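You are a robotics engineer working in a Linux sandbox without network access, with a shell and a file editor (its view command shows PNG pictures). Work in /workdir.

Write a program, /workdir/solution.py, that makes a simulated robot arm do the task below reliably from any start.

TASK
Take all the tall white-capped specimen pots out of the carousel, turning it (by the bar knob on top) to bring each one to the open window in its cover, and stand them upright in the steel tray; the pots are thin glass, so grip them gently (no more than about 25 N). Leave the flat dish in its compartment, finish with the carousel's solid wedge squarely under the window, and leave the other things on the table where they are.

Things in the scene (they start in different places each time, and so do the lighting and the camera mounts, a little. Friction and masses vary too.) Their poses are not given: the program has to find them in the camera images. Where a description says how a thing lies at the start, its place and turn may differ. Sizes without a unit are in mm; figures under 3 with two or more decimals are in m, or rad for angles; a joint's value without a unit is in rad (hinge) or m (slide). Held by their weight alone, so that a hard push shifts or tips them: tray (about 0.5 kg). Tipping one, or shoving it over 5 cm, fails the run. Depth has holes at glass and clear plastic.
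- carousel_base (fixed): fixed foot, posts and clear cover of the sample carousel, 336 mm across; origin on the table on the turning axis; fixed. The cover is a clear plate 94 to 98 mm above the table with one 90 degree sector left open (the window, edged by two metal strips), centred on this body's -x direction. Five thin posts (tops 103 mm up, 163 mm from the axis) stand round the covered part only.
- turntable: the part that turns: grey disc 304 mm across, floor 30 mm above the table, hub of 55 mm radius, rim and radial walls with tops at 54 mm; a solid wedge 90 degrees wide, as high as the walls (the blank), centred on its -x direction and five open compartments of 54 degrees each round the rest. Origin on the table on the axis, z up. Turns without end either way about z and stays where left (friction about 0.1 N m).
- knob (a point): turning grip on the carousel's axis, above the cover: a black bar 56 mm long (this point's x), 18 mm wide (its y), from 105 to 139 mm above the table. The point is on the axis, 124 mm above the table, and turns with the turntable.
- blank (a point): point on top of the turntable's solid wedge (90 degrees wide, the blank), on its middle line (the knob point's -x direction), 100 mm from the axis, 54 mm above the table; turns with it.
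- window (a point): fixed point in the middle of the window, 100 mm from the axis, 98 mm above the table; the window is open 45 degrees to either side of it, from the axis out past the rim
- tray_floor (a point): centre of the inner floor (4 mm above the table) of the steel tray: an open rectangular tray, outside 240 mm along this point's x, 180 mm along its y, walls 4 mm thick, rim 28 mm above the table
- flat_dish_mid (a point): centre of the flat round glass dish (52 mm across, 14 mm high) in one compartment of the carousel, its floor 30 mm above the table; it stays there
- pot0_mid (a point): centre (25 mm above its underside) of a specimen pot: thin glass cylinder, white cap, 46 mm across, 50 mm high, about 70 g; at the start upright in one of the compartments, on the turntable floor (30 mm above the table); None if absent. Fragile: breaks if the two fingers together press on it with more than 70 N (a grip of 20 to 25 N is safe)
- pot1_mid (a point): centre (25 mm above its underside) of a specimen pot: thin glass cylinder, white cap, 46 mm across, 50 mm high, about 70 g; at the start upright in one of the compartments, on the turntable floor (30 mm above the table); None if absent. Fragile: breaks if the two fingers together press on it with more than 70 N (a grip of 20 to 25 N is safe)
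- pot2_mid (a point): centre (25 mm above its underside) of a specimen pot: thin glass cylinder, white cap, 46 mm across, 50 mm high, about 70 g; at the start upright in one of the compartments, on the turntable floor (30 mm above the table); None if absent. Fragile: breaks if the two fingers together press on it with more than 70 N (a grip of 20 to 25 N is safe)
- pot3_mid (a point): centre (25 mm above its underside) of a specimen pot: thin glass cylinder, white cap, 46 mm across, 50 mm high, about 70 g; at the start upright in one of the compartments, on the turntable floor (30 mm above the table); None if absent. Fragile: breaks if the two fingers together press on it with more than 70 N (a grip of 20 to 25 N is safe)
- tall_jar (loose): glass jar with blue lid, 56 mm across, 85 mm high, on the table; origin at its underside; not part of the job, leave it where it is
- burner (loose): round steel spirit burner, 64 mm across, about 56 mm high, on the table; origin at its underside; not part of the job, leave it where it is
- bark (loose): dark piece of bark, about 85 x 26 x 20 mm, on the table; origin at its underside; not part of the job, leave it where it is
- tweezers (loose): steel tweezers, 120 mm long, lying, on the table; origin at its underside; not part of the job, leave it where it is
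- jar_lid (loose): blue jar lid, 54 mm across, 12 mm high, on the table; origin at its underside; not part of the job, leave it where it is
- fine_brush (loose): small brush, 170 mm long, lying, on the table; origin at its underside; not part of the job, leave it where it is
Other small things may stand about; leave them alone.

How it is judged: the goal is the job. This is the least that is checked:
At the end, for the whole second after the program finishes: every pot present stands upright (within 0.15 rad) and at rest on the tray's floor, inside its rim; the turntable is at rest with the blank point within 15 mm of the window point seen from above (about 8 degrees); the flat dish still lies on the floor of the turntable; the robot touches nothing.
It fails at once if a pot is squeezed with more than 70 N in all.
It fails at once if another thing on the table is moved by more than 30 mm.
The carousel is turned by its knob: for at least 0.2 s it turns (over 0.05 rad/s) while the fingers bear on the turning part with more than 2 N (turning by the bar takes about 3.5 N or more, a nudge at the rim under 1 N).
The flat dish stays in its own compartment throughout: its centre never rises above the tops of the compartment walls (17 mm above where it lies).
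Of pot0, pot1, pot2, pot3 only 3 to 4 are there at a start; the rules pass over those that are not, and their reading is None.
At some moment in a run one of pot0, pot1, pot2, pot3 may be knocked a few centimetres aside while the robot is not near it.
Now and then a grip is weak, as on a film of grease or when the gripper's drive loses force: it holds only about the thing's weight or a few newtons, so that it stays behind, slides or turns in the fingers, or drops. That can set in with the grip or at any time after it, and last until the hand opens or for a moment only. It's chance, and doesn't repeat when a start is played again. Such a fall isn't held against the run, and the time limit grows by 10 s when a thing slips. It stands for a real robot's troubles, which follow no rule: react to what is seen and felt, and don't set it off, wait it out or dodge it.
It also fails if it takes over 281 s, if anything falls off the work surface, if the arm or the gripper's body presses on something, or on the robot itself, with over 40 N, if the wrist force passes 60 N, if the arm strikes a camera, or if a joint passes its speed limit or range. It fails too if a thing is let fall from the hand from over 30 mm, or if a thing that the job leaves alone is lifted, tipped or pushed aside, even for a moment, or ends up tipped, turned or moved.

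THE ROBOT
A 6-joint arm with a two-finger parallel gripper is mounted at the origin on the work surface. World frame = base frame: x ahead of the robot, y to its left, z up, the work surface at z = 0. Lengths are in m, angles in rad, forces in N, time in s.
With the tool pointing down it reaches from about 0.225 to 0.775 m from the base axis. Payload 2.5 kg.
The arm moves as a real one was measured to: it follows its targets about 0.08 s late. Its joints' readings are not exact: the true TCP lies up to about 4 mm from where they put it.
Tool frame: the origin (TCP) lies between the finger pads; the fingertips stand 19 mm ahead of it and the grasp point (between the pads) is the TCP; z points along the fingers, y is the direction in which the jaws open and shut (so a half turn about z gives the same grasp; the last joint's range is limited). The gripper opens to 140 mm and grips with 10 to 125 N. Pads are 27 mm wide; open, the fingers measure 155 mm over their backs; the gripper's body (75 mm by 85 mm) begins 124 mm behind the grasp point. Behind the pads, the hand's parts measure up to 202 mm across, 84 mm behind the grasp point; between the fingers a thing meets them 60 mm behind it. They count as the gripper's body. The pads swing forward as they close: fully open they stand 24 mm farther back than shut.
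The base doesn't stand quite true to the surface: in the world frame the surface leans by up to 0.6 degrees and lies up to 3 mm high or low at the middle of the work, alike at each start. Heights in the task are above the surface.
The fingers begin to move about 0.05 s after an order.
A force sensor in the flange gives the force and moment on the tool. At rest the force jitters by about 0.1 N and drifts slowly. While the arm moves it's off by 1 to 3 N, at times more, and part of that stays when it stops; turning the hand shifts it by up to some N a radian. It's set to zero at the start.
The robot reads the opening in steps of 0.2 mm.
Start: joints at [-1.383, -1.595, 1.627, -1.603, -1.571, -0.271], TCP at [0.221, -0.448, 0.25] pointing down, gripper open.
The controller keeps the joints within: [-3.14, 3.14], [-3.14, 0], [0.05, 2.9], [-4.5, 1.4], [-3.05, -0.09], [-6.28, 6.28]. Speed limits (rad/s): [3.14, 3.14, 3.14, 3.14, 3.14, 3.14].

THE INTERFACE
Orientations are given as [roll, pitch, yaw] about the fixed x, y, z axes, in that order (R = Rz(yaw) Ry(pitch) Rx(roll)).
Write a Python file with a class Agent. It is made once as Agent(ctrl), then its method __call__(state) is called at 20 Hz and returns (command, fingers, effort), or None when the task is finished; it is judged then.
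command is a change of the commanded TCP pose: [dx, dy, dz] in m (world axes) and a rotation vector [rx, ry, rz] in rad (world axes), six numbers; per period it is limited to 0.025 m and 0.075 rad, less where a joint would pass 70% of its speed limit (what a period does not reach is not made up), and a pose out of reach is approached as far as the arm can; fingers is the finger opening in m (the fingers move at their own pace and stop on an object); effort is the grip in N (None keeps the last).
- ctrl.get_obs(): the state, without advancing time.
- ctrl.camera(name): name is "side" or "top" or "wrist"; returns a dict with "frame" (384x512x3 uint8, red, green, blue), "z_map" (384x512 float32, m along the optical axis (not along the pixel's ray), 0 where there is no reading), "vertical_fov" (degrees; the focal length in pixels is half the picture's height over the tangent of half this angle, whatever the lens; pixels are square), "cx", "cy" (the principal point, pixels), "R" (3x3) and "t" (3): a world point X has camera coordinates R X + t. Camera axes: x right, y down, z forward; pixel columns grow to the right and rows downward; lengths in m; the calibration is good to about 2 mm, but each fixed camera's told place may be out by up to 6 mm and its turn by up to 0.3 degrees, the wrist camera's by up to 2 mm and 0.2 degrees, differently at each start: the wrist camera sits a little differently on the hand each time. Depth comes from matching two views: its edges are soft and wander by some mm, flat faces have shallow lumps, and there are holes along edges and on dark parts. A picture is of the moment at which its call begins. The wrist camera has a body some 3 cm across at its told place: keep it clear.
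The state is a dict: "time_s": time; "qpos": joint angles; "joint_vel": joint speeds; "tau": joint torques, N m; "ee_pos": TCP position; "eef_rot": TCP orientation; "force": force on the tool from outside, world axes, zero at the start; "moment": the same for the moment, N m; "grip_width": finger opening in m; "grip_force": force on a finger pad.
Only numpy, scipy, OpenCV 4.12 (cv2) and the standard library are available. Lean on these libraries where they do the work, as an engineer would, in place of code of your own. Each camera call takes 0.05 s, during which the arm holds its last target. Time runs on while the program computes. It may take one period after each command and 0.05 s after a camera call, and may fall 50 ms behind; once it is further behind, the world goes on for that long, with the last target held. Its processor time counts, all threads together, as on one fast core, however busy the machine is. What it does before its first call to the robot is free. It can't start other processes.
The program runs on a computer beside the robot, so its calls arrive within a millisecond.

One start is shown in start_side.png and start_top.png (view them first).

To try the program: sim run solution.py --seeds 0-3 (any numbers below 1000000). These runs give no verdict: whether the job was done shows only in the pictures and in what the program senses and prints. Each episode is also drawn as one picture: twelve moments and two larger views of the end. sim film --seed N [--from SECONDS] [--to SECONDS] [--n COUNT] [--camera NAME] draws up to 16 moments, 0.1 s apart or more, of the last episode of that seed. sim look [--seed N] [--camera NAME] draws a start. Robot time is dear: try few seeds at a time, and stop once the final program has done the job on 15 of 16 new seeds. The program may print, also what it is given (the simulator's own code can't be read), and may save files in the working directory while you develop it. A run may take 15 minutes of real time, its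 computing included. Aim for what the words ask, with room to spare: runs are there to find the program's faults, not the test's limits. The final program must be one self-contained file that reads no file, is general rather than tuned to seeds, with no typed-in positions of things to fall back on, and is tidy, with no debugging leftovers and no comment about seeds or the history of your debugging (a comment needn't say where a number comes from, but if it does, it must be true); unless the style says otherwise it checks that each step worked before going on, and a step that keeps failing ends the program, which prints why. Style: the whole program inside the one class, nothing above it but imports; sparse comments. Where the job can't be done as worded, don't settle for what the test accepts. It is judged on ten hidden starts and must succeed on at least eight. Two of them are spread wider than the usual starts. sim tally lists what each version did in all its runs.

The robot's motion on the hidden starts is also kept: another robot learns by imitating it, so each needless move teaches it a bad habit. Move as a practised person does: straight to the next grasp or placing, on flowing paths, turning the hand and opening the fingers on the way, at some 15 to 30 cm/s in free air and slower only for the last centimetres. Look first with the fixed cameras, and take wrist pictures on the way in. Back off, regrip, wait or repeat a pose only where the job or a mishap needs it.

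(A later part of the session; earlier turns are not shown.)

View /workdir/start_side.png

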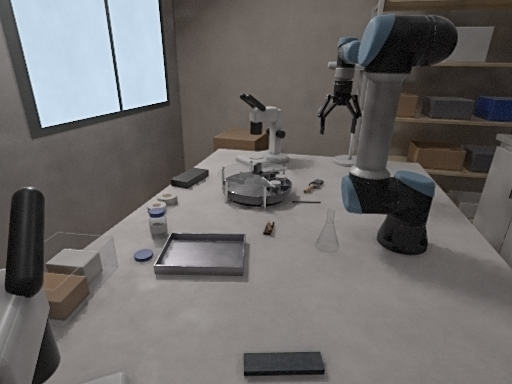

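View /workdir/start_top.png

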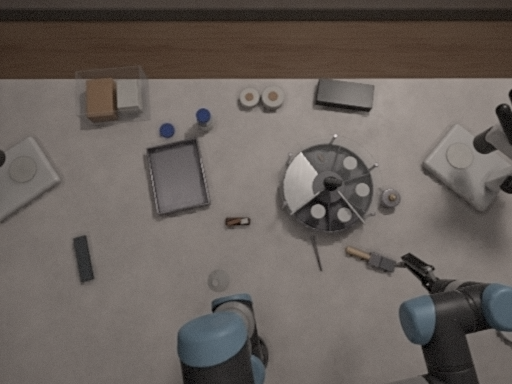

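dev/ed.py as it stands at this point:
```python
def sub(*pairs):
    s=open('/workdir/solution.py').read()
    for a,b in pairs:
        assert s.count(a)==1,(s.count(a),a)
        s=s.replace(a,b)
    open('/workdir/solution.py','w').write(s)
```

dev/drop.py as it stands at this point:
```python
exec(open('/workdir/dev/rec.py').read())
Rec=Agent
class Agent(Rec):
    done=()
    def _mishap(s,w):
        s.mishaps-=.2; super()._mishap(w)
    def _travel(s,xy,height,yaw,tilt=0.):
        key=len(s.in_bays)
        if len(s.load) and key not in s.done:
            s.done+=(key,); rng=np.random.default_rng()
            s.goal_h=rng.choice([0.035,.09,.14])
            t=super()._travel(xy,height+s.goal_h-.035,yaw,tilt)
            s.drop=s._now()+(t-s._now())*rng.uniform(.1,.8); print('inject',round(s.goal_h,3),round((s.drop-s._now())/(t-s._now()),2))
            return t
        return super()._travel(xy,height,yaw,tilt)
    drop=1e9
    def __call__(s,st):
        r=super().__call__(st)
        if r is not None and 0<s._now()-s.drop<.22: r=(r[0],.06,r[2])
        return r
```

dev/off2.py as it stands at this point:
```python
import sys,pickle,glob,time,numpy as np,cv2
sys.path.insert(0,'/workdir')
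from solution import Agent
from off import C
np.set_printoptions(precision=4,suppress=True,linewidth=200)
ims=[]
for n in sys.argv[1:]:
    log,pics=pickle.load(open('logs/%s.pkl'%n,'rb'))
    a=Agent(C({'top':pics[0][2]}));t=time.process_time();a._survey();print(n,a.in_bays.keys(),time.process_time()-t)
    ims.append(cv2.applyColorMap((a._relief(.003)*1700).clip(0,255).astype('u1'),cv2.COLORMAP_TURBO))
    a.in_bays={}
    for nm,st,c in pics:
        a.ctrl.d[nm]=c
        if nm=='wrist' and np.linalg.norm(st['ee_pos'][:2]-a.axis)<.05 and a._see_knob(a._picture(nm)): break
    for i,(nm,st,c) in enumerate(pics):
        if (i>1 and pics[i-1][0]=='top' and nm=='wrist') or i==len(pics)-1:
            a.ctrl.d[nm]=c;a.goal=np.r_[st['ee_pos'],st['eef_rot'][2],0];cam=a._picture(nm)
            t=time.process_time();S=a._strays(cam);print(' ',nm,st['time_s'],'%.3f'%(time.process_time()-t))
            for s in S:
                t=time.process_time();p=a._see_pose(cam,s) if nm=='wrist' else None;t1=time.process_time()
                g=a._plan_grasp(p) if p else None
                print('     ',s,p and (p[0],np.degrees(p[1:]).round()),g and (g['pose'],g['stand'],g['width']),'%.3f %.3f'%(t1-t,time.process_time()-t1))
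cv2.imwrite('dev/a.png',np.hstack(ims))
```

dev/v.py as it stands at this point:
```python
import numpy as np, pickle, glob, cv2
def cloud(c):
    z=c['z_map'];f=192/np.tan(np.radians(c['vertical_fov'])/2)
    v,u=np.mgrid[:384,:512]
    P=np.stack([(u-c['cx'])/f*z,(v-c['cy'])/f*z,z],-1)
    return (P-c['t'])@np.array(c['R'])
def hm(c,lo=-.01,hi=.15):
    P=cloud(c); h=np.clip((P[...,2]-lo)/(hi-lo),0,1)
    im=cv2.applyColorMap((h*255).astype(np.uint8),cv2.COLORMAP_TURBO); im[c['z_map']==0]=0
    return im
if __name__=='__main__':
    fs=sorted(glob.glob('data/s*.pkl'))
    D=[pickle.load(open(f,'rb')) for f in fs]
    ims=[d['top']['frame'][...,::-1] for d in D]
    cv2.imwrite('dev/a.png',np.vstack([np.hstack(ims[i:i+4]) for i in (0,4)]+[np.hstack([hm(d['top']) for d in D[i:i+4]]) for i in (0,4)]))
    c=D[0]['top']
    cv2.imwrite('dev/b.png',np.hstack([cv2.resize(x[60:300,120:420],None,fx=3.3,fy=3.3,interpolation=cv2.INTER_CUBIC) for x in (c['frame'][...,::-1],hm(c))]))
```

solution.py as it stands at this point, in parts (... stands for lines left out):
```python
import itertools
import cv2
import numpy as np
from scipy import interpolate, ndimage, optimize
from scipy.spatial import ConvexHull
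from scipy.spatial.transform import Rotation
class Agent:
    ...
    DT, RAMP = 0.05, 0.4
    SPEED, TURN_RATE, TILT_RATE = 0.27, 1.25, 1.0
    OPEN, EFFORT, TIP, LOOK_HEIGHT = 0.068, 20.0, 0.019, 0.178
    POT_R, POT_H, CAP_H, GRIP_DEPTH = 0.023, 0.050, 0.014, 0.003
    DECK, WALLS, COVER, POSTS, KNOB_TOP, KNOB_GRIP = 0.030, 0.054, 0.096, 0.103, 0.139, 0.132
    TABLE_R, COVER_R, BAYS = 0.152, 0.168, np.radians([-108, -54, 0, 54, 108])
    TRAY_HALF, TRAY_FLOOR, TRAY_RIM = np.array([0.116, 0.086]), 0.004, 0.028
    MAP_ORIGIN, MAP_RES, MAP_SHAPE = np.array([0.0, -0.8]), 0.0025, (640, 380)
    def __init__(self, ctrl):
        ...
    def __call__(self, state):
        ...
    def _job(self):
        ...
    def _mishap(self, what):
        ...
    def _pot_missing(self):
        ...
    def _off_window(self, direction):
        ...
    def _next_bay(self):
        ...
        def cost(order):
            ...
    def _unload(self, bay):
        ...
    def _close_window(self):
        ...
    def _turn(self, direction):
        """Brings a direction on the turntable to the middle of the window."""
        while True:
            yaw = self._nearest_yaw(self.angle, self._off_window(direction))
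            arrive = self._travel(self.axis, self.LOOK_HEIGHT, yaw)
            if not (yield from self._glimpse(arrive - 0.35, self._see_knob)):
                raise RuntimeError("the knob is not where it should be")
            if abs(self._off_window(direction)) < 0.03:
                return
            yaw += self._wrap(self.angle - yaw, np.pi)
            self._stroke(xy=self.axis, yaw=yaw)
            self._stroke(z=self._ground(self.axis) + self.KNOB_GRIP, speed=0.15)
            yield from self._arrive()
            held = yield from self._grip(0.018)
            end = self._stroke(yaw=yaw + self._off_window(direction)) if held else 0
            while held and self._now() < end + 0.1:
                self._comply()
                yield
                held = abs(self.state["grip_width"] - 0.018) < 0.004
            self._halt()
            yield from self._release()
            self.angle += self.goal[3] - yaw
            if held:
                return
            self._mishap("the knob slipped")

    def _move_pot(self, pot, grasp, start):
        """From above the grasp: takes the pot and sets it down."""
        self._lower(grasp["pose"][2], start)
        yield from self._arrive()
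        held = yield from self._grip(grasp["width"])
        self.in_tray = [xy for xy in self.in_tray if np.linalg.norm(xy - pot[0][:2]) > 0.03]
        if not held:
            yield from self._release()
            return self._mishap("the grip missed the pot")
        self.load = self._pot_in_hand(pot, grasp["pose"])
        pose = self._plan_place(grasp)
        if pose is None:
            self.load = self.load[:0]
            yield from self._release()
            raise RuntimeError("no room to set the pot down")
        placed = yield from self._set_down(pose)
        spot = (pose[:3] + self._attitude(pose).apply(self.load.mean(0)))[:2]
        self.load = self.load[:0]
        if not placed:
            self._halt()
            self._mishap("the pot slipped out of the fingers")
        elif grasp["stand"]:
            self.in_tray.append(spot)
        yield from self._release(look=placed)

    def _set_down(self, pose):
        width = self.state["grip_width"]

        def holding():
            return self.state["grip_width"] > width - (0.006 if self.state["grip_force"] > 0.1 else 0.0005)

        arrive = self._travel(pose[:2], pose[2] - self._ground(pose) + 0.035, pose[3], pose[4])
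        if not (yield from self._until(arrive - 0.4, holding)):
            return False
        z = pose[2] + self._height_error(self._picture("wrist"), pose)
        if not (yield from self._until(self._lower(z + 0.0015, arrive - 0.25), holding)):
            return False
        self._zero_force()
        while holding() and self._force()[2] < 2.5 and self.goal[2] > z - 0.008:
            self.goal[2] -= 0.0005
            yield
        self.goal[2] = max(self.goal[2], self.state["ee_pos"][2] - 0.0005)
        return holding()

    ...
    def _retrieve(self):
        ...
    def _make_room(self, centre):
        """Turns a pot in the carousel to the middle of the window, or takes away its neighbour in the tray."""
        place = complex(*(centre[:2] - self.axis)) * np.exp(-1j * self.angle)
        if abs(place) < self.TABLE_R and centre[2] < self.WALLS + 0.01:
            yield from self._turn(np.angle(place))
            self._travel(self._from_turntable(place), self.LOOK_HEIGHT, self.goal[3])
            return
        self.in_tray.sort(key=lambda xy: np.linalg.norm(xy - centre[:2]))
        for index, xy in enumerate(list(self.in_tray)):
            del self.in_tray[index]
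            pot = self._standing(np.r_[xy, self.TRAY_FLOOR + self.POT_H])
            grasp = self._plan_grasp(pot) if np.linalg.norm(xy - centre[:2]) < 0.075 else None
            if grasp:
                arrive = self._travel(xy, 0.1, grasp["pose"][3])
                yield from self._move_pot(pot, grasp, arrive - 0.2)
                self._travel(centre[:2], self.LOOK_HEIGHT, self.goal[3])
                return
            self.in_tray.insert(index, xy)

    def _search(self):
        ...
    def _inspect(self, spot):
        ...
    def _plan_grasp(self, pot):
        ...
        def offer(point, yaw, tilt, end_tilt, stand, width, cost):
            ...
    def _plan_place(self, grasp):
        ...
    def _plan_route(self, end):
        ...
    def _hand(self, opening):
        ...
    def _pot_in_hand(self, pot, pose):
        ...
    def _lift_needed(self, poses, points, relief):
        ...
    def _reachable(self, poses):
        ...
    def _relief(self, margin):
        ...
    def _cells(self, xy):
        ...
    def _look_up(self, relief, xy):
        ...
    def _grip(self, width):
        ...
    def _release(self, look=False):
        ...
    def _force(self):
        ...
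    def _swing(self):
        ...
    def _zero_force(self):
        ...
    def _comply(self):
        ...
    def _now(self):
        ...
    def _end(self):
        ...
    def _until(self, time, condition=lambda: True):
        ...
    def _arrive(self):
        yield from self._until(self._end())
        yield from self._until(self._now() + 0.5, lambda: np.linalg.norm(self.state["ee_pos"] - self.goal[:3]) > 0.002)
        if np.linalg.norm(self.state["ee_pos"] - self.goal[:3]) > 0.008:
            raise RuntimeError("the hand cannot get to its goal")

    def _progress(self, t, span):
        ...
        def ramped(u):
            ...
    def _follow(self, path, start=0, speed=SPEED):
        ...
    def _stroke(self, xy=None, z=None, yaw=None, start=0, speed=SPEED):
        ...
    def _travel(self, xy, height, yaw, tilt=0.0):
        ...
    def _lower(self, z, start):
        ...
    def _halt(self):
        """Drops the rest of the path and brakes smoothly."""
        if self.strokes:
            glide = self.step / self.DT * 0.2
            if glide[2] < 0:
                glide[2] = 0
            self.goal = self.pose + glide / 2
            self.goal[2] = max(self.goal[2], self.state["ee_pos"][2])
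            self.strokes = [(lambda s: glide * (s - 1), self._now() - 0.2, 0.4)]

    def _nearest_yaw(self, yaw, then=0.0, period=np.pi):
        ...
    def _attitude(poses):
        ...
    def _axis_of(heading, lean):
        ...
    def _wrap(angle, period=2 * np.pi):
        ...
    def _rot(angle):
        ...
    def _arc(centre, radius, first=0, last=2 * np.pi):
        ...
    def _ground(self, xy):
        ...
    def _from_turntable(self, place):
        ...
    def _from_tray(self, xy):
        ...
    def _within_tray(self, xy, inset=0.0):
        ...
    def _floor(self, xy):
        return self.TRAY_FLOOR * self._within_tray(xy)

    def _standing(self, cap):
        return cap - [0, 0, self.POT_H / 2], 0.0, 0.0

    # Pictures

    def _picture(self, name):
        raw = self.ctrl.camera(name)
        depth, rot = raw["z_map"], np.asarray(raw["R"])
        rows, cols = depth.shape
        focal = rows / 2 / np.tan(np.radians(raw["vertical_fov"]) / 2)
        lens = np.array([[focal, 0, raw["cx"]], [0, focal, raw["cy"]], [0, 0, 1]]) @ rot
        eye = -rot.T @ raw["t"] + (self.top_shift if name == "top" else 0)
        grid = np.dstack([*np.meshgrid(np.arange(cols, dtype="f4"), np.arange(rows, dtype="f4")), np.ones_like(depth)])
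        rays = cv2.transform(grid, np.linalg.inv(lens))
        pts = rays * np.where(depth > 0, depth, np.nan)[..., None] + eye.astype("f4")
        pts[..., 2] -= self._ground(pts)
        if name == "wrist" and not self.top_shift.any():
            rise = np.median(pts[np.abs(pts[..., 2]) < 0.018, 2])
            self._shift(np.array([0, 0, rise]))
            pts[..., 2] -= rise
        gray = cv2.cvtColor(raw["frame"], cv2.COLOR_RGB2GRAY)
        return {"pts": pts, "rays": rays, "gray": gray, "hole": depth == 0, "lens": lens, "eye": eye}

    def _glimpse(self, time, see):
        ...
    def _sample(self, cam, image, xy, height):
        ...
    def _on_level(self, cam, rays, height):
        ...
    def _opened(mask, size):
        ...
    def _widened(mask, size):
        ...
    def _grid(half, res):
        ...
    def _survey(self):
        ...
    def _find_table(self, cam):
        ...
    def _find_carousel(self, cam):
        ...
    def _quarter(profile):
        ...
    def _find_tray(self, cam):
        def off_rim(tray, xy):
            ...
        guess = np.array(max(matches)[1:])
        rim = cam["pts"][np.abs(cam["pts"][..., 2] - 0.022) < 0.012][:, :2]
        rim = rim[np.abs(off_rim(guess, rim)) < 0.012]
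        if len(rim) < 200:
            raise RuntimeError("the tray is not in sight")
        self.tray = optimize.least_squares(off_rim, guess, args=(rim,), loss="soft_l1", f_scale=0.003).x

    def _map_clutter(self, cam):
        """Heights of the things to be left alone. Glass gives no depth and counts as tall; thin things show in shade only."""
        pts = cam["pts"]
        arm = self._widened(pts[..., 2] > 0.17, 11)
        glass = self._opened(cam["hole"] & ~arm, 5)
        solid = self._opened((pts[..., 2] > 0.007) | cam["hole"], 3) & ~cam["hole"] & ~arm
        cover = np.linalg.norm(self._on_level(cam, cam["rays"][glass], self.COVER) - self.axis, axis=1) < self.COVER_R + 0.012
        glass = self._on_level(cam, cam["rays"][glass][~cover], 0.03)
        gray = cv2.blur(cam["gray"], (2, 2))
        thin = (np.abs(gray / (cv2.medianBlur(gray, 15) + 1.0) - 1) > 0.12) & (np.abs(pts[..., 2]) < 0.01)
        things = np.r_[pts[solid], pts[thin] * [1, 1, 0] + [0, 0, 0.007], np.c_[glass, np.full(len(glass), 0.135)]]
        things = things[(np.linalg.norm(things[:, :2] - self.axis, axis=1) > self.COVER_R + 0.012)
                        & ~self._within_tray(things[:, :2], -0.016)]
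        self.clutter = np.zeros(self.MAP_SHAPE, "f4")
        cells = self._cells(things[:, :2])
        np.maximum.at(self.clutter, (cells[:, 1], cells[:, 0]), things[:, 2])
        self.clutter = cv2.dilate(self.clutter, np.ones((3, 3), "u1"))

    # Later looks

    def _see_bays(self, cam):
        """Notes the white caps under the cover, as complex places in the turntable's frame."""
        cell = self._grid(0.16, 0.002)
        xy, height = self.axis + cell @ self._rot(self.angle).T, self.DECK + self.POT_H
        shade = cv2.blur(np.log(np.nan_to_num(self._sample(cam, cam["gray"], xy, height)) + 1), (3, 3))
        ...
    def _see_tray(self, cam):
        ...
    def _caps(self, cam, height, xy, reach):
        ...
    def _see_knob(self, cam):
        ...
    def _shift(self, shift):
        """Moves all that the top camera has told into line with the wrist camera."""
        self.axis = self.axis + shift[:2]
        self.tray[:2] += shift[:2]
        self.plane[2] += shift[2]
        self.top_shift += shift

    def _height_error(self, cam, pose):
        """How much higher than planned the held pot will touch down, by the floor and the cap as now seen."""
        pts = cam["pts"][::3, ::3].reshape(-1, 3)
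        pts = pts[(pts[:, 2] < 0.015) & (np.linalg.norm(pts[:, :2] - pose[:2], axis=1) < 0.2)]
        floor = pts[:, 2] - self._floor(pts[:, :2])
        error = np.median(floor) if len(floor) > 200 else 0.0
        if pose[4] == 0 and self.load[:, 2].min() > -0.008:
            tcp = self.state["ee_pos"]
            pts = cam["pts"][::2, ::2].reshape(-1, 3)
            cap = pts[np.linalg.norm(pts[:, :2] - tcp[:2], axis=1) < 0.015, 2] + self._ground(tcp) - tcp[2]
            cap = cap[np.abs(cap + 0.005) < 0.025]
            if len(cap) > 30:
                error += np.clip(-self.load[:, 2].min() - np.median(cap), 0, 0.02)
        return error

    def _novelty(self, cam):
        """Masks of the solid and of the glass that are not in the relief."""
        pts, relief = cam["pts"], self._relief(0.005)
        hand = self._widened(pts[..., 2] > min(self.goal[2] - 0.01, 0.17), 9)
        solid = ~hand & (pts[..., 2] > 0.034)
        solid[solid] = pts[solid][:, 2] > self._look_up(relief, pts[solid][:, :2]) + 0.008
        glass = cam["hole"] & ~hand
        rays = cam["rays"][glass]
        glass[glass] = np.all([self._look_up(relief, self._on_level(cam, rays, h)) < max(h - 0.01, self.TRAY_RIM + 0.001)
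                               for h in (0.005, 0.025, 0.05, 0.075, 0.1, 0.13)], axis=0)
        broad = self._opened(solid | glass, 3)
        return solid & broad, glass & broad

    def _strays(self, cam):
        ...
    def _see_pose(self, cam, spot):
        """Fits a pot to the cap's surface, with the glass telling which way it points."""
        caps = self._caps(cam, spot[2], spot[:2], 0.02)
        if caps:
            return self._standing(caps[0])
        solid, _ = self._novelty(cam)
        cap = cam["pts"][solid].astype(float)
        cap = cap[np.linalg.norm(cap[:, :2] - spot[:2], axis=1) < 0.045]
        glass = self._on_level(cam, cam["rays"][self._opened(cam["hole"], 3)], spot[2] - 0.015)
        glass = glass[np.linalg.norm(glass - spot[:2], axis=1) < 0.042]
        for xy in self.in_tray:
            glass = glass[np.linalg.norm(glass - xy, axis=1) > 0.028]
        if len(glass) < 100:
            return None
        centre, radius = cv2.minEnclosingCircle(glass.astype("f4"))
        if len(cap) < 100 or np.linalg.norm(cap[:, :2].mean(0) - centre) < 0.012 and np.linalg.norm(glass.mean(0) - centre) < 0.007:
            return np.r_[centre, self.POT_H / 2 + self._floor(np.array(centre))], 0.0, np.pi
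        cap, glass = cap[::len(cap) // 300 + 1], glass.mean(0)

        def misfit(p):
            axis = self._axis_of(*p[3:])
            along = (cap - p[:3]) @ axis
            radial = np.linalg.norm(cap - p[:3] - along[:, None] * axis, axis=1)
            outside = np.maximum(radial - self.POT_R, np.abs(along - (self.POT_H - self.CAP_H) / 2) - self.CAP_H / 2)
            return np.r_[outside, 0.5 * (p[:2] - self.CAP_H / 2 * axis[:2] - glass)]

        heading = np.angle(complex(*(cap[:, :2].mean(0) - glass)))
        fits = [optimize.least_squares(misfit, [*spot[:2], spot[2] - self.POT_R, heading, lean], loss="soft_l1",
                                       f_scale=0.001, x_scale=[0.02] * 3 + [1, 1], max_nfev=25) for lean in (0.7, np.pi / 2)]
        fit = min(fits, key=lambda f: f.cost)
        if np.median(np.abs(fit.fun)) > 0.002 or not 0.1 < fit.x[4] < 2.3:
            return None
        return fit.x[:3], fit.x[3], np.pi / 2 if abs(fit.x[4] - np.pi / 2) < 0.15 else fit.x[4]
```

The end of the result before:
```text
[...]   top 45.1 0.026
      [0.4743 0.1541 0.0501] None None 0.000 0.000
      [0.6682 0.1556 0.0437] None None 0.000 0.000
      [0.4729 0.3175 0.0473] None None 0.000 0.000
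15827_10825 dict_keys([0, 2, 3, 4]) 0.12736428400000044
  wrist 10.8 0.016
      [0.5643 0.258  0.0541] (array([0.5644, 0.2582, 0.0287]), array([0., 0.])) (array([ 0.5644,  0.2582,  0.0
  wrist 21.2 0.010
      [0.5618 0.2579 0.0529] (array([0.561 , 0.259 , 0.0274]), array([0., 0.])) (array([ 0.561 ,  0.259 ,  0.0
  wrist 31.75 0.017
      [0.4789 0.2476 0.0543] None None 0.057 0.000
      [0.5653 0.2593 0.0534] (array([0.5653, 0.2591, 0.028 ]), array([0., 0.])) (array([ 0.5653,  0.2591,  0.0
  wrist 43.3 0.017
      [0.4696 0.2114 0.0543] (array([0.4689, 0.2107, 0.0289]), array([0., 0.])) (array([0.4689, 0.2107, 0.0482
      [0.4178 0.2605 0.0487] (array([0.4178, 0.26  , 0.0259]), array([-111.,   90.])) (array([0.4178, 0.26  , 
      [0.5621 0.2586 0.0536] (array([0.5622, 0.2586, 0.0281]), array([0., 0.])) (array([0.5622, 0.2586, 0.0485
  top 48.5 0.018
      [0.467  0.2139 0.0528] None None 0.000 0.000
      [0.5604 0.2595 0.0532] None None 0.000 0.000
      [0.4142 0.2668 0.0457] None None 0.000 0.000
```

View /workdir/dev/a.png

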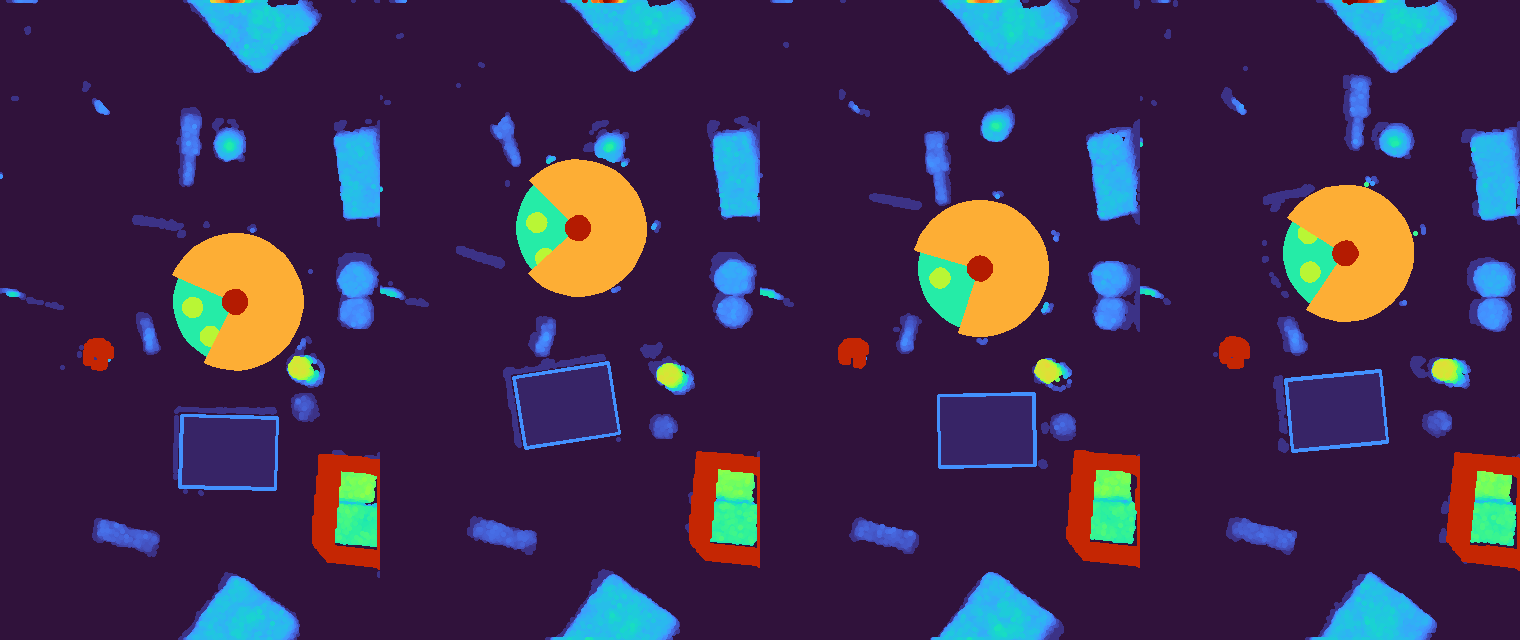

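```bash
cd /workdir; cat > dev/e4.py <<'E'
from ed import sub
s=open('/workdir/solution.py').read()
a=s.index("    def _map_clutter"); b=s.index("    # Later looks")
sub((s[a:b],'''    def _map_clutter(self, cam):
        """Heights of the things to be left alone, with guesses for thin things, unseen ground and glass."""
        pts, gray = cam["pts"], cv2.blur(cam["gray"], (2, 2))
        arm = self._widened(pts[..., 2] > 0.17, 11)
        solid = self._opened((pts[..., 2] > 0.007) | cam["hole"], 3) & ~cam["hole"] & ~arm
        thin = (np.abs(gray / (cv2.medianBlur(gray, 15) + 1.0) - 1) > 0.12) & (np.abs(pts[..., 2]) < 0.01)
        glass = self._opened(cam["hole"] & ~arm, 5)
        glass[glass] = np.linalg.norm(self._on_level(cam, cam["rays"][glass], self.COVER) - self.axis, axis=1) > self.COVER_R + 0.012
        things = pts[solid]
        for mask, level, height in ((thin, 0, 0.007), (arm, 0.03, 0.06), (glass, 0.03, 0.135)):
            things = np.r_[things, np.c_[self._on_level(cam, cam["rays"][mask], level), np.full(mask.sum(), height)]]
        things = things[(np.linalg.norm(things[:, :2] - self.axis, axis=1) > self.COVER_R + 0.012)
                        & ~self._within_tray(things[:, :2], -0.016)]
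        cells, heights = self._cells(things[:, :2]), np.zeros(self.MAP_SHAPE, "f4")
        np.maximum.at(heights, (cells[:, 1], cells[:, 0]), things[:, 2].astype("f4"))
        self.clutter = cv2.dilate(heights, np.ones((3, 3), "u1"))

'''),
("min(self.goal[2] - 0.01, 0.17)","min(self.goal[2] - 0.025, 0.17)"))
E
python3 dev/e4.py; sim run dev/drop.py --seeds 13-15; sim tally | tail -3
```

```text
seed 13: ran (16.75 s, 0.05 s of it while the program computed)
  peaks (forces smoothed over 0.04 s; joint_speed as a share of its limit): {'wrist_N': 3.99, 'joint_speed': 0.31}
  printed:
    LOG 16959_7731
    inject 0.14 0.72
    5.2 s: the pot slipped out of the fingers
    6.8 s: cannot make out how the pot lies
    Found a pot at [ 0.609 -0.036  0.021], leaning 90 deg
    8.8 s: no room for the fingers round the pot
    Found a pot at [ 0.61  -0.034  0.021], leaning 90 deg
    9.5 s: no room for the fingers round the pot
    Found a pot at [ 0.609 -0.037  0.021], leaning 90 deg
    10.2 s: no room for the fingers round the pot
    Found a pot at [ 0.611 -0.035  0.022], leaning 90 deg
    10.8 s: no room for the fingers round the pot
    Found a pot at [ 0.61  -0.033  0.022], leaning 90 deg
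    11.4 s: no room for the fingers round the pot
    Found a pot at [ 0.609 -0.036  0.02 ], leaning 90 deg
    12.1 s: no room for the fingers round the pot
    Found a pot at [ 0.609 -0.035  0.021], leaning 90 deg
    12.8 s: no room for the fingers round the pot
    Found a pot at [ 0.61  -0.033  0.022], leaning 90 deg
    13.4 s: no room for the fingers round the pot
    Found a pot at [ 0.609 -0.037  0.021], leaning 90 deg
    14.1 s: no room for the fingers round the pot
    Found a pot at [ 0.61  -0.035  0.022], leaning 90 deg
    14.7 s: no room for the fingers round the pot
    Found a pot at [ 0.609 -0.035  0.021], leaning 90 deg
    Stopped: too many mishaps, the last: no room for the fingers round the pot
seed 14: stopped at 90.42 s: the force at the wrist passed 60 N (90.42 s)
  peaks (forces smoothed over 0.04 s; joint_speed as a share of its limit): {'wrist_N': 64.82, 'joint_speed': 0.62}
  printed:
    LOG 16959_7732
    inject 0.035 0.4
    4.0 s: the pot slipped out of the fingers
    Found a pot at [ 0.29  -0.035  0.022], leaning 90 deg
    inject 0.14 0.42
    24.1 s: the pot slipped out of the fingers
    Found a pot at [0.355 0.015 0.022], leaning 90 deg
    Found a pot at [0.311 0.059 0.022], leaning 90 deg
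    inject 0.035 0.25
    46.5 s: the pot slipped out of the fingers
    Found a pot at [ 0.242 -0.211  0.015], leaning 28 deg
    Found a pot at [0.358 0.254 0.035], leaning 113 deg
    inject 0.035 0.19
    76.8 s: the pot slipped out of the fingers
    Found a pot at [ 0.234 -0.196  0.014], leaning 40 deg
    Found a pot at [0.373 0.278 0.018], leaning 39 deg
    87.4 s: no room for the fingers round the pot
seed 15: ran (64.17 s, 0.12 s of it while the program computed)
  peaks (forces smoothed over 0.04 s; joint_speed as a share of its limit): {'wrist_N': 22.35, 'joint_speed': 0.53}
  printed:
    LOG 16959_7733
    inject 0.14 0.66
    8.4 s: the pot slipped out of the fingers
    Found a pot at [0.407 0.251 0.024], leaning 90 deg
    inject 0.14 0.4
    26.9 s: the pot slipped out of the fingers
    Found a pot at [0.455 0.026 0.024], leaning 0 deg
    inject 0.09 0.59
    41.5 s: the pot slipped out of the fingers
    Found a pot at [0.385 0.187 0.025], leaning 90 deg
    Found a pot at [0.239 0.338 0.018], leaning 90 deg
    Done: 3 pots in the tray, blank -0.0 deg off
seed 13 drawn, picture: /workdir/pics/film_26_13.png
seed 14 drawn, picture: /workdir/pics/film_26_14.png
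seed 15 drawn, picture: /workdir/pics/film_26_15.png
3 run
version 6, dev/drop.py: 3 runs, on seeds 12-14; peak wrist force 34 N, highest fall 98 mm, largest shift of a thing to be left alone 67 mm
version 7, dev/drop.py: 3 runs, on seeds 13-15; peak wrist force 65 N, highest fall 108 mm, largest shift of a thing to be left alone 1 mm
The program as it stands hasn't run.
```

```bash
cd /workdir; sim film --seed 14 --from 44 --to 90 --n 16 --camera wrist; sim film --seed 14 --from 84 --to 90.4 --n 8 --camera side; ls -t pics | head -3
```

View /workdir/pics/film_26_13.png

View /workdir/pics/film_26_14.png

```text
picture: /workdir/pics/part_0_14.png
picture: /workdir/pics/part_1_14.png
part_1_14.png
part_0_14.png
film_26_15.png
```

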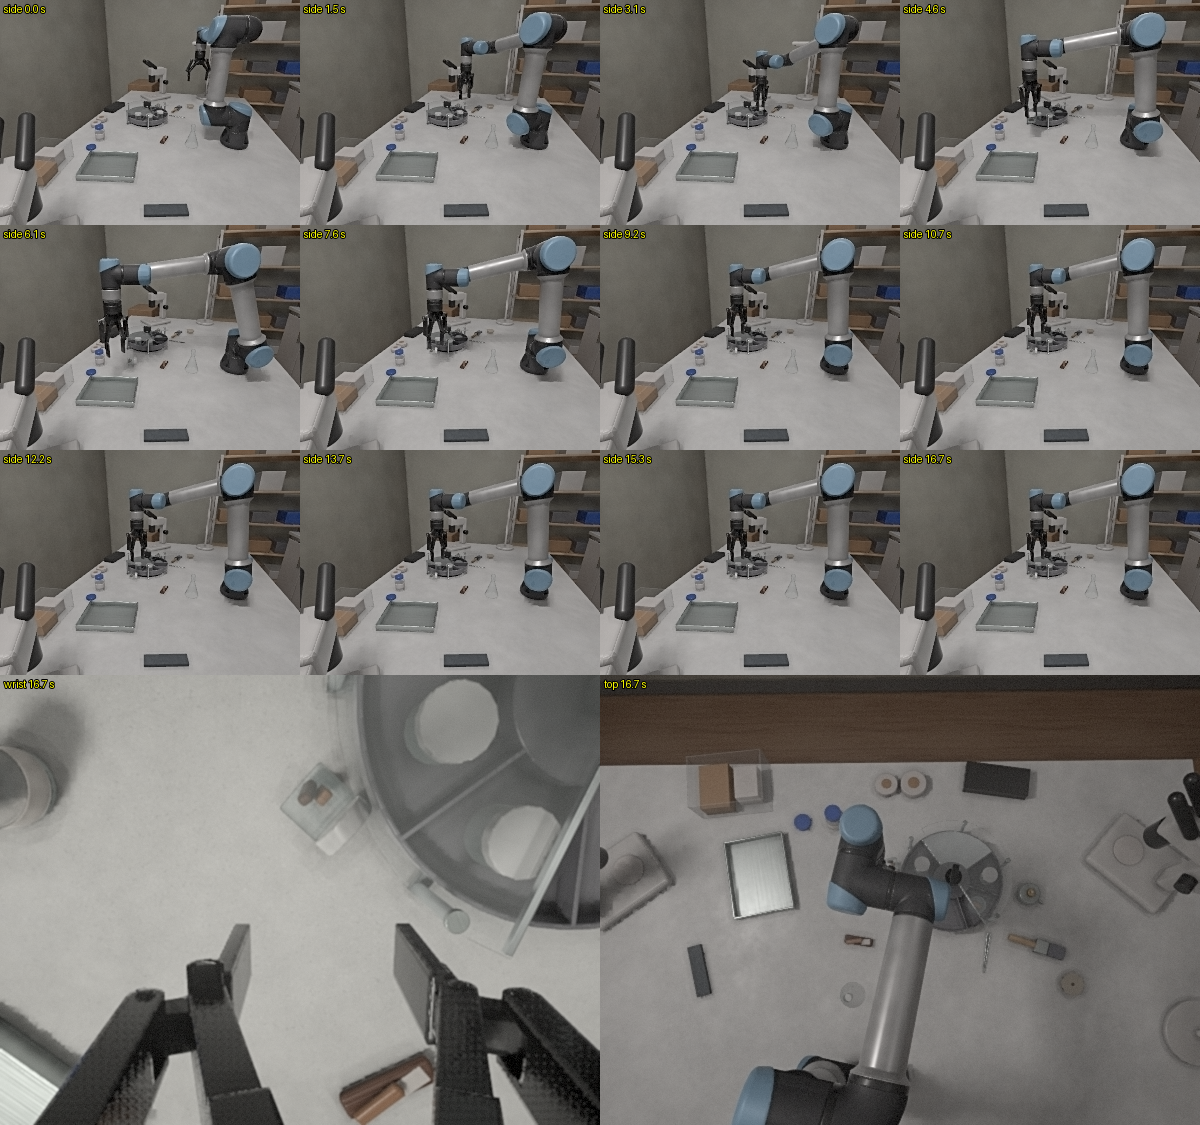

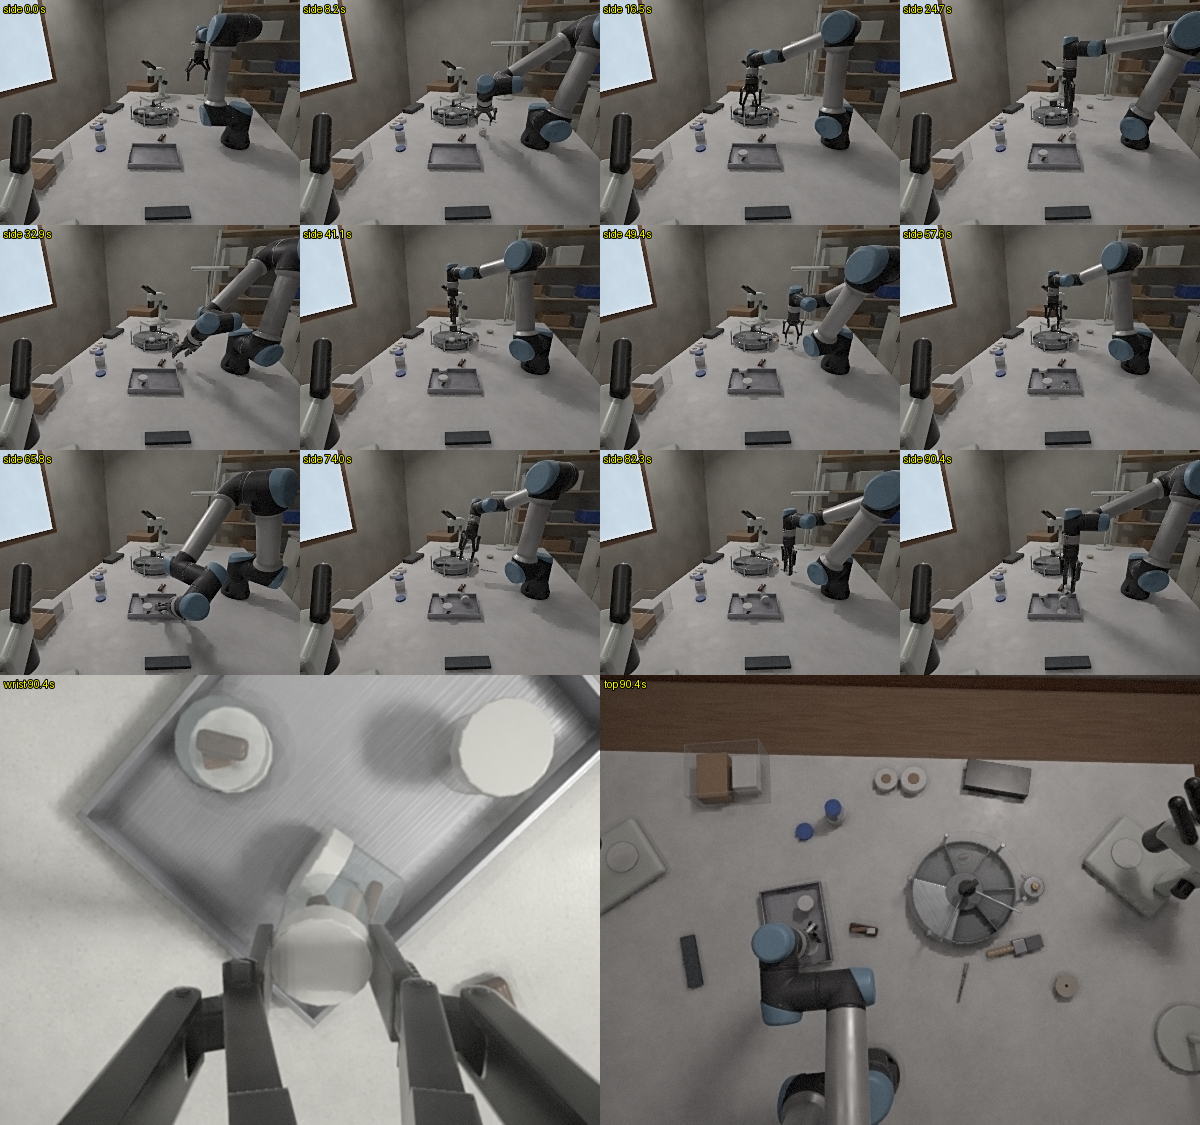

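```bash
cd /workdir; cat > dev/e5.py <<'E'
from ed import sub
s=open('/workdir/solution.py').read()
a=s.index("    def _height_error"); b=s.index("    def _novelty")
sub((s[a:b],'''    def _sag(self, cam):
        """How far an upright pot has slid down between the fingers."""
        if self.goal[4] != 0 or self.load[:, 2].min() < -0.008:
            return 0.0
        tcp, pts = self.state["ee_pos"], cam["pts"][::2, ::2].reshape(-1, 3)
        cap = pts[np.linalg.norm(pts[:, :2] - tcp[:2], axis=1) < 0.015, 2] + self._ground(tcp) - tcp[2]
        cap = cap[np.abs(cap + 0.005) < 0.025]
        return np.clip(-self.load[:, 2].min() - np.median(cap), 0, 0.02) if len(cap) > 30 else 0.0

'''),
('''        if name == "wrist" and not self.top_shift.any():
            rise = np.median(pts[np.abs(pts[..., 2]) < 0.018, 2])
            self._shift(np.array([0, 0, rise]))
            pts[..., 2] -= rise
''','''        low = pts[::4, ::4][np.abs(pts[::4, ::4, 2]) < 0.018]
        if name == "wrist" and len(low) > 300:
            rise = np.median(low[:, 2] - self._floor(low[:, :2]))
            self._shift(np.array([0, 0, rise]))
            pts[..., 2] -= rise
'''),
('''    def _picture(self, name):
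''','''    def _picture(self, name):
        """A picture with its points in heights above the table. The wrist camera also re-measures the table."""
'''),
('''        arrive = self._travel(pose[:2], pose[2] - self._ground(pose) + 0.035, pose[3], pose[4])
''','''        height = pose[2] - self._ground(pose)
        arrive = self._travel(pose[:2], height + 0.035, pose[3], pose[4])
'''),
('''        z = pose[2] + self._height_error(self._picture("wrist"), pose)
        if not (yield from self._until(self._lower(z + 0.0015, arrive - 0.25), holding)):
            return False
        self._zero_force()
        while holding() and self._force()[2] < 2.5 and self.goal[2] > z - 0.008:
            self.goal[2] -= 0.0005
            yield
        self.goal[2] = max(self.goal[2], self.state["ee_pos"][2] - 0.0005)
        return holding()
''','''        z = height + self._sag(self._picture("wrist")) + self._ground(pose)
        self._zero_force()
        if (yield from self._until(self._lower(z + 0.0015, arrive - 0.25), lambda: holding() and self._force()[2] < 10)):
            self._zero_force()
            while holding() and self._force()[2] < 2.5 and self.goal[2] > z - 0.008:
                self.goal[2] -= 0.0005
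                yield
        self._halt()
        return holding()
'''),
('''            self.goal[2] = max(self.goal[2], self.state["ee_pos"][2])
            self.strokes = [(lambda s: glide * (s - 1), self._now() - 0.2, 0.4)]
''','''            self.strokes = [(lambda s: glide * (s - 1), self._now() - 0.2, 0.4)]
        self.goal[2] = max(self.goal[2], self.state["ee_pos"][2] - 0.0003)
'''),
('''        yield from self._until(self._end())
        yield from self._until(self._now() + 0.5, lambda''','''        """Finishes a descent; false if the hand bumps into something on the way."""
        self._zero_force()
        if not (yield from self._until(self._end(), lambda: self._force()[2] < 12)):
            self._halt()
            return False
        yield from self._until(self._now() + 0.5, lambda'''),
('''            raise RuntimeError("the hand cannot get to its goal")
''','''            raise RuntimeError("the hand cannot get to its goal")
        return True
'''),
('''            yield from self._arrive()
            held = yield from self._grip(0.018)
''','''            held = (yield from self._arrive()) and (yield from self._grip(0.018))
'''),
('''        yield from self._arrive()
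        held = yield from self._grip(grasp["width"])
''','''        held = (yield from self._arrive()) and (yield from self._grip(grasp["width"]))
'''),
('''        centre, radius = cv2.minEnclosingCircle(glass.astype("f4"))
        if len(cap) < 100 or np.linalg.norm(cap[:, :2].mean(0) - centre) < 0.012 and np.linalg.norm(glass.mean(0) - centre) < 0.007:
            return np.r_[centre, self.POT_H / 2 + self._floor(np.array(centre))], 0.0, np.pi
''','''        if len(cap) < 100 or max(cv2.minAreaRect(cap[:, :2].astype("f4"))[1]) < 0.032:
            centre, radius = cv2.minEnclosingCircle(glass.astype("f4"))
            inverted = np.r_[centre, self.POT_H / 2 + self._floor(np.array(centre))], 0.0, np.pi
            return inverted if abs(radius - self.POT_R) < 0.005 else None
'''),
('''        solid, _ = self._novelty(cam)
        cap = cam["pts"][solid].astype(float)
''','''        cap = cam["pts"][self._novelty(cam)[0] & cam["neutral"]].astype(float)
'''),
('''        return {"pts": pts, "rays": rays, "gray": gray, "hole": depth == 0, "lens": lens, "eye": eye}''',
'''        neutral = cv2.cvtColor(raw["frame"], cv2.COLOR_RGB2HSV)[..., 1] < 50
        return {"pts": pts, "rays": rays, "gray": gray, "neutral": neutral, "hole": depth == 0, "lens": lens, "eye": eye}'''),
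('''        if np.median(np.abs(fit.fun)) > 0.002 or not 0.1 < fit.x[4] < 2.3:
''','''        lowest = fit.x[2] - self.POT_R * abs(np.sin(fit.x[4])) - self.POT_H / 2 * abs(np.cos(fit.x[4]))
        if np.median(np.abs(fit.fun)) > 0.002 or not 0.1 < fit.x[4] < 2.3 or lowest < -0.006:
'''),
('''            self.in_tray.insert(index, xy)
''','''            self.in_tray.insert(index, xy)
        raise RuntimeError("a pot lies where the fingers cannot get at it")
'''),
)
E
python3 dev/e5.py; python3 dev/off2.py 15602_6041 15602_6042 15602_6044 | cut -c1-110
python3 - <<'E'
import pickle,cv2,numpy as np
log,pics=pickle.load(open('/workdir/logs/15602_6042.pkl','rb'))
W=[c for i,(nm,st,c) in enumerate(pics) if i>1 and pics[i-1][0]=='top' and nm=='wrist']
import sys;sys.path.insert(0,'dev')
from v import hm
r=[]
for c,(u,v) in((W[1],(240,190)),(W[2],(380,200)),(W[3],(400,190))):
    sat=cv2.cvtColor(c['frame'],cv2.COLOR_RGB2HSV)[...,1]
    r.append(np.vstack([cv2.resize(x[v-60:v+60,u-60:u+60],None,fx=3,fy=3) for x in (c['frame'][...,::-1],hm(c,0,.06),cv2.cvtColor(((sat<50)*255).astype('u1'),cv2.COLOR_GRAY2BGR))]))
cv2.imwrite('/workdir/dev/a.png',np.hstack(r))
E
```

View /workdir/dev/a.png

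```text
15602_6041 dict_keys([0, 1, 2, 4]) 0.2442979270000003
  wrist 8.05 0.075
      [0.5105 0.0341 0.0784] (array([0.517 , 0.0374, 0.0528]), array([0., 0.])) None 0.005 0.009
      [0.3684 0.1127 0.0437] (array([0.3676, 0.1102, 0.0211]), array([-61.,  90.])) (array([ 0.3715,  0.1032, 
  wrist 17.25 0.045
      [0.5475 0.178  0.0509] (array([0.5479, 0.1783, 0.0254]), array([0., 0.])) (array([0.5479, 0.1783, 0.0452
      [0.3774 0.1143 0.0475] (array([0.3682, 0.1108, 0.0269]), array([-61.,  90.])) (array([ 0.372 ,  0.1038, 
  wrist 26.9 0.025
      [0.5788 0.2989 0.0484] (array([0.5801, 0.2981, 0.0258]), array([86., 90.])) (array([0.5807, 0.3061, 0.03
      [0.5407 0.1813 0.0509] None None 0.112 0.000
  wrist 37.6 0.030
      [0.5505 0.3761 0.0494] (array([0.5518, 0.3765, 0.0274]), array([164.,  90.])) (array([ 0.5518,  0.3765, 
      [0.58   0.2993 0.0492] (array([0.5813, 0.2987, 0.0265]), array([87., 90.])) (array([ 0.5817,  0.3067,  0
      [0.5498 0.1833 0.0517] (array([0.5504, 0.182 , 0.0261]), array([0., 0.])) (array([ 0.5504,  0.182 ,  0.0
  top 43.4 0.034
      [0.541  0.1772 0.0496] None None 0.000 0.000
      [0.3632 0.1122 0.0465] None None 0.000 0.000
      [0.5734 0.3004 0.0476] None None 0.000 0.000
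      [0.5476 0.3771 0.0455] None None 0.000 0.000
15602_6042 dict_keys([0, 1, 2, 3]) 0.21288548900000004
  wrist 7.7 0.065
      [ 0.3981 -0.1631  0.08  ] None None 0.134 0.000
      [ 0.3874 -0.2616  0.0745] (array([ 0.3771, -0.247 ,  0.0511]), array([-57.,  90.])) (array([ 0.3771, -0.
  wrist 18.9 0.052
      [ 0.4281 -0.015   0.0465] None None 0.054 0.000
      [ 0.4502 -0.0292  0.05  ] None None 0.055 0.000
  wrist 30.35 0.018
      [ 0.4577 -0.0071  0.0471] None None 0.021 0.000
  wrist 40.3 0.020
      [0.4544 0.0747 0.047 ] None None 0.016 0.000
      [0.501  0.2789 0.0488] None None 0.016 0.000
      [0.447  0.0027 0.05  ] (array([ 0.4426, -0.0066,  0.025 ]), array([  0., 180.])) (array([ 0.4426, -0.006
  top 46.6 0.028
      [0.4843 0.2719 0.0504] None None 0.000 0.000
15602_6044 dict_keys([1, 2, 3, 4]) 0.2139859099999999
  wrist 10.7 0.055
      [ 0.4419 -0.1086  0.0765] None None 0.136 0.000
  wrist 20.3 0.038
      [0.5982 0.1569 0.0447] (array([0.5988, 0.1581, 0.0227]), array([95., 90.])) (array([0.5988, 0.1581, 0.04
  wrist 29.95 0.031
      [0.4829 0.1591 0.0504] None None 0.105 0.000
      [0.6698 0.1586 0.0447] (array([0.6715, 0.1578, 0.0232]), array([89., 90.])) (array([ 0.6715,  0.1578,  0
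  wrist 39.55 0.024
      [0.4923 0.3193 0.0486] (array([0.4915, 0.3194, 0.0264]), array([96., 90.])) (array([0.4915, 0.3194, 0.04
      [0.4752 0.1572 0.0512] (array([0.4755, 0.1571, 0.0257]), array([0., 0.])) (array([0.4755, 0.1571, 0.0439
      [0.6511 0.1565 0.05  ] None None 0.019 0.000
  top 45.1 0.025
      [0.4743 0.1541 0.0501] None None 0.000 0.000
      [0.6682 0.1556 0.0437] None None 0.000 0.000
      [0.4729 0.3175 0.0473] None None 0.000 0.000
```

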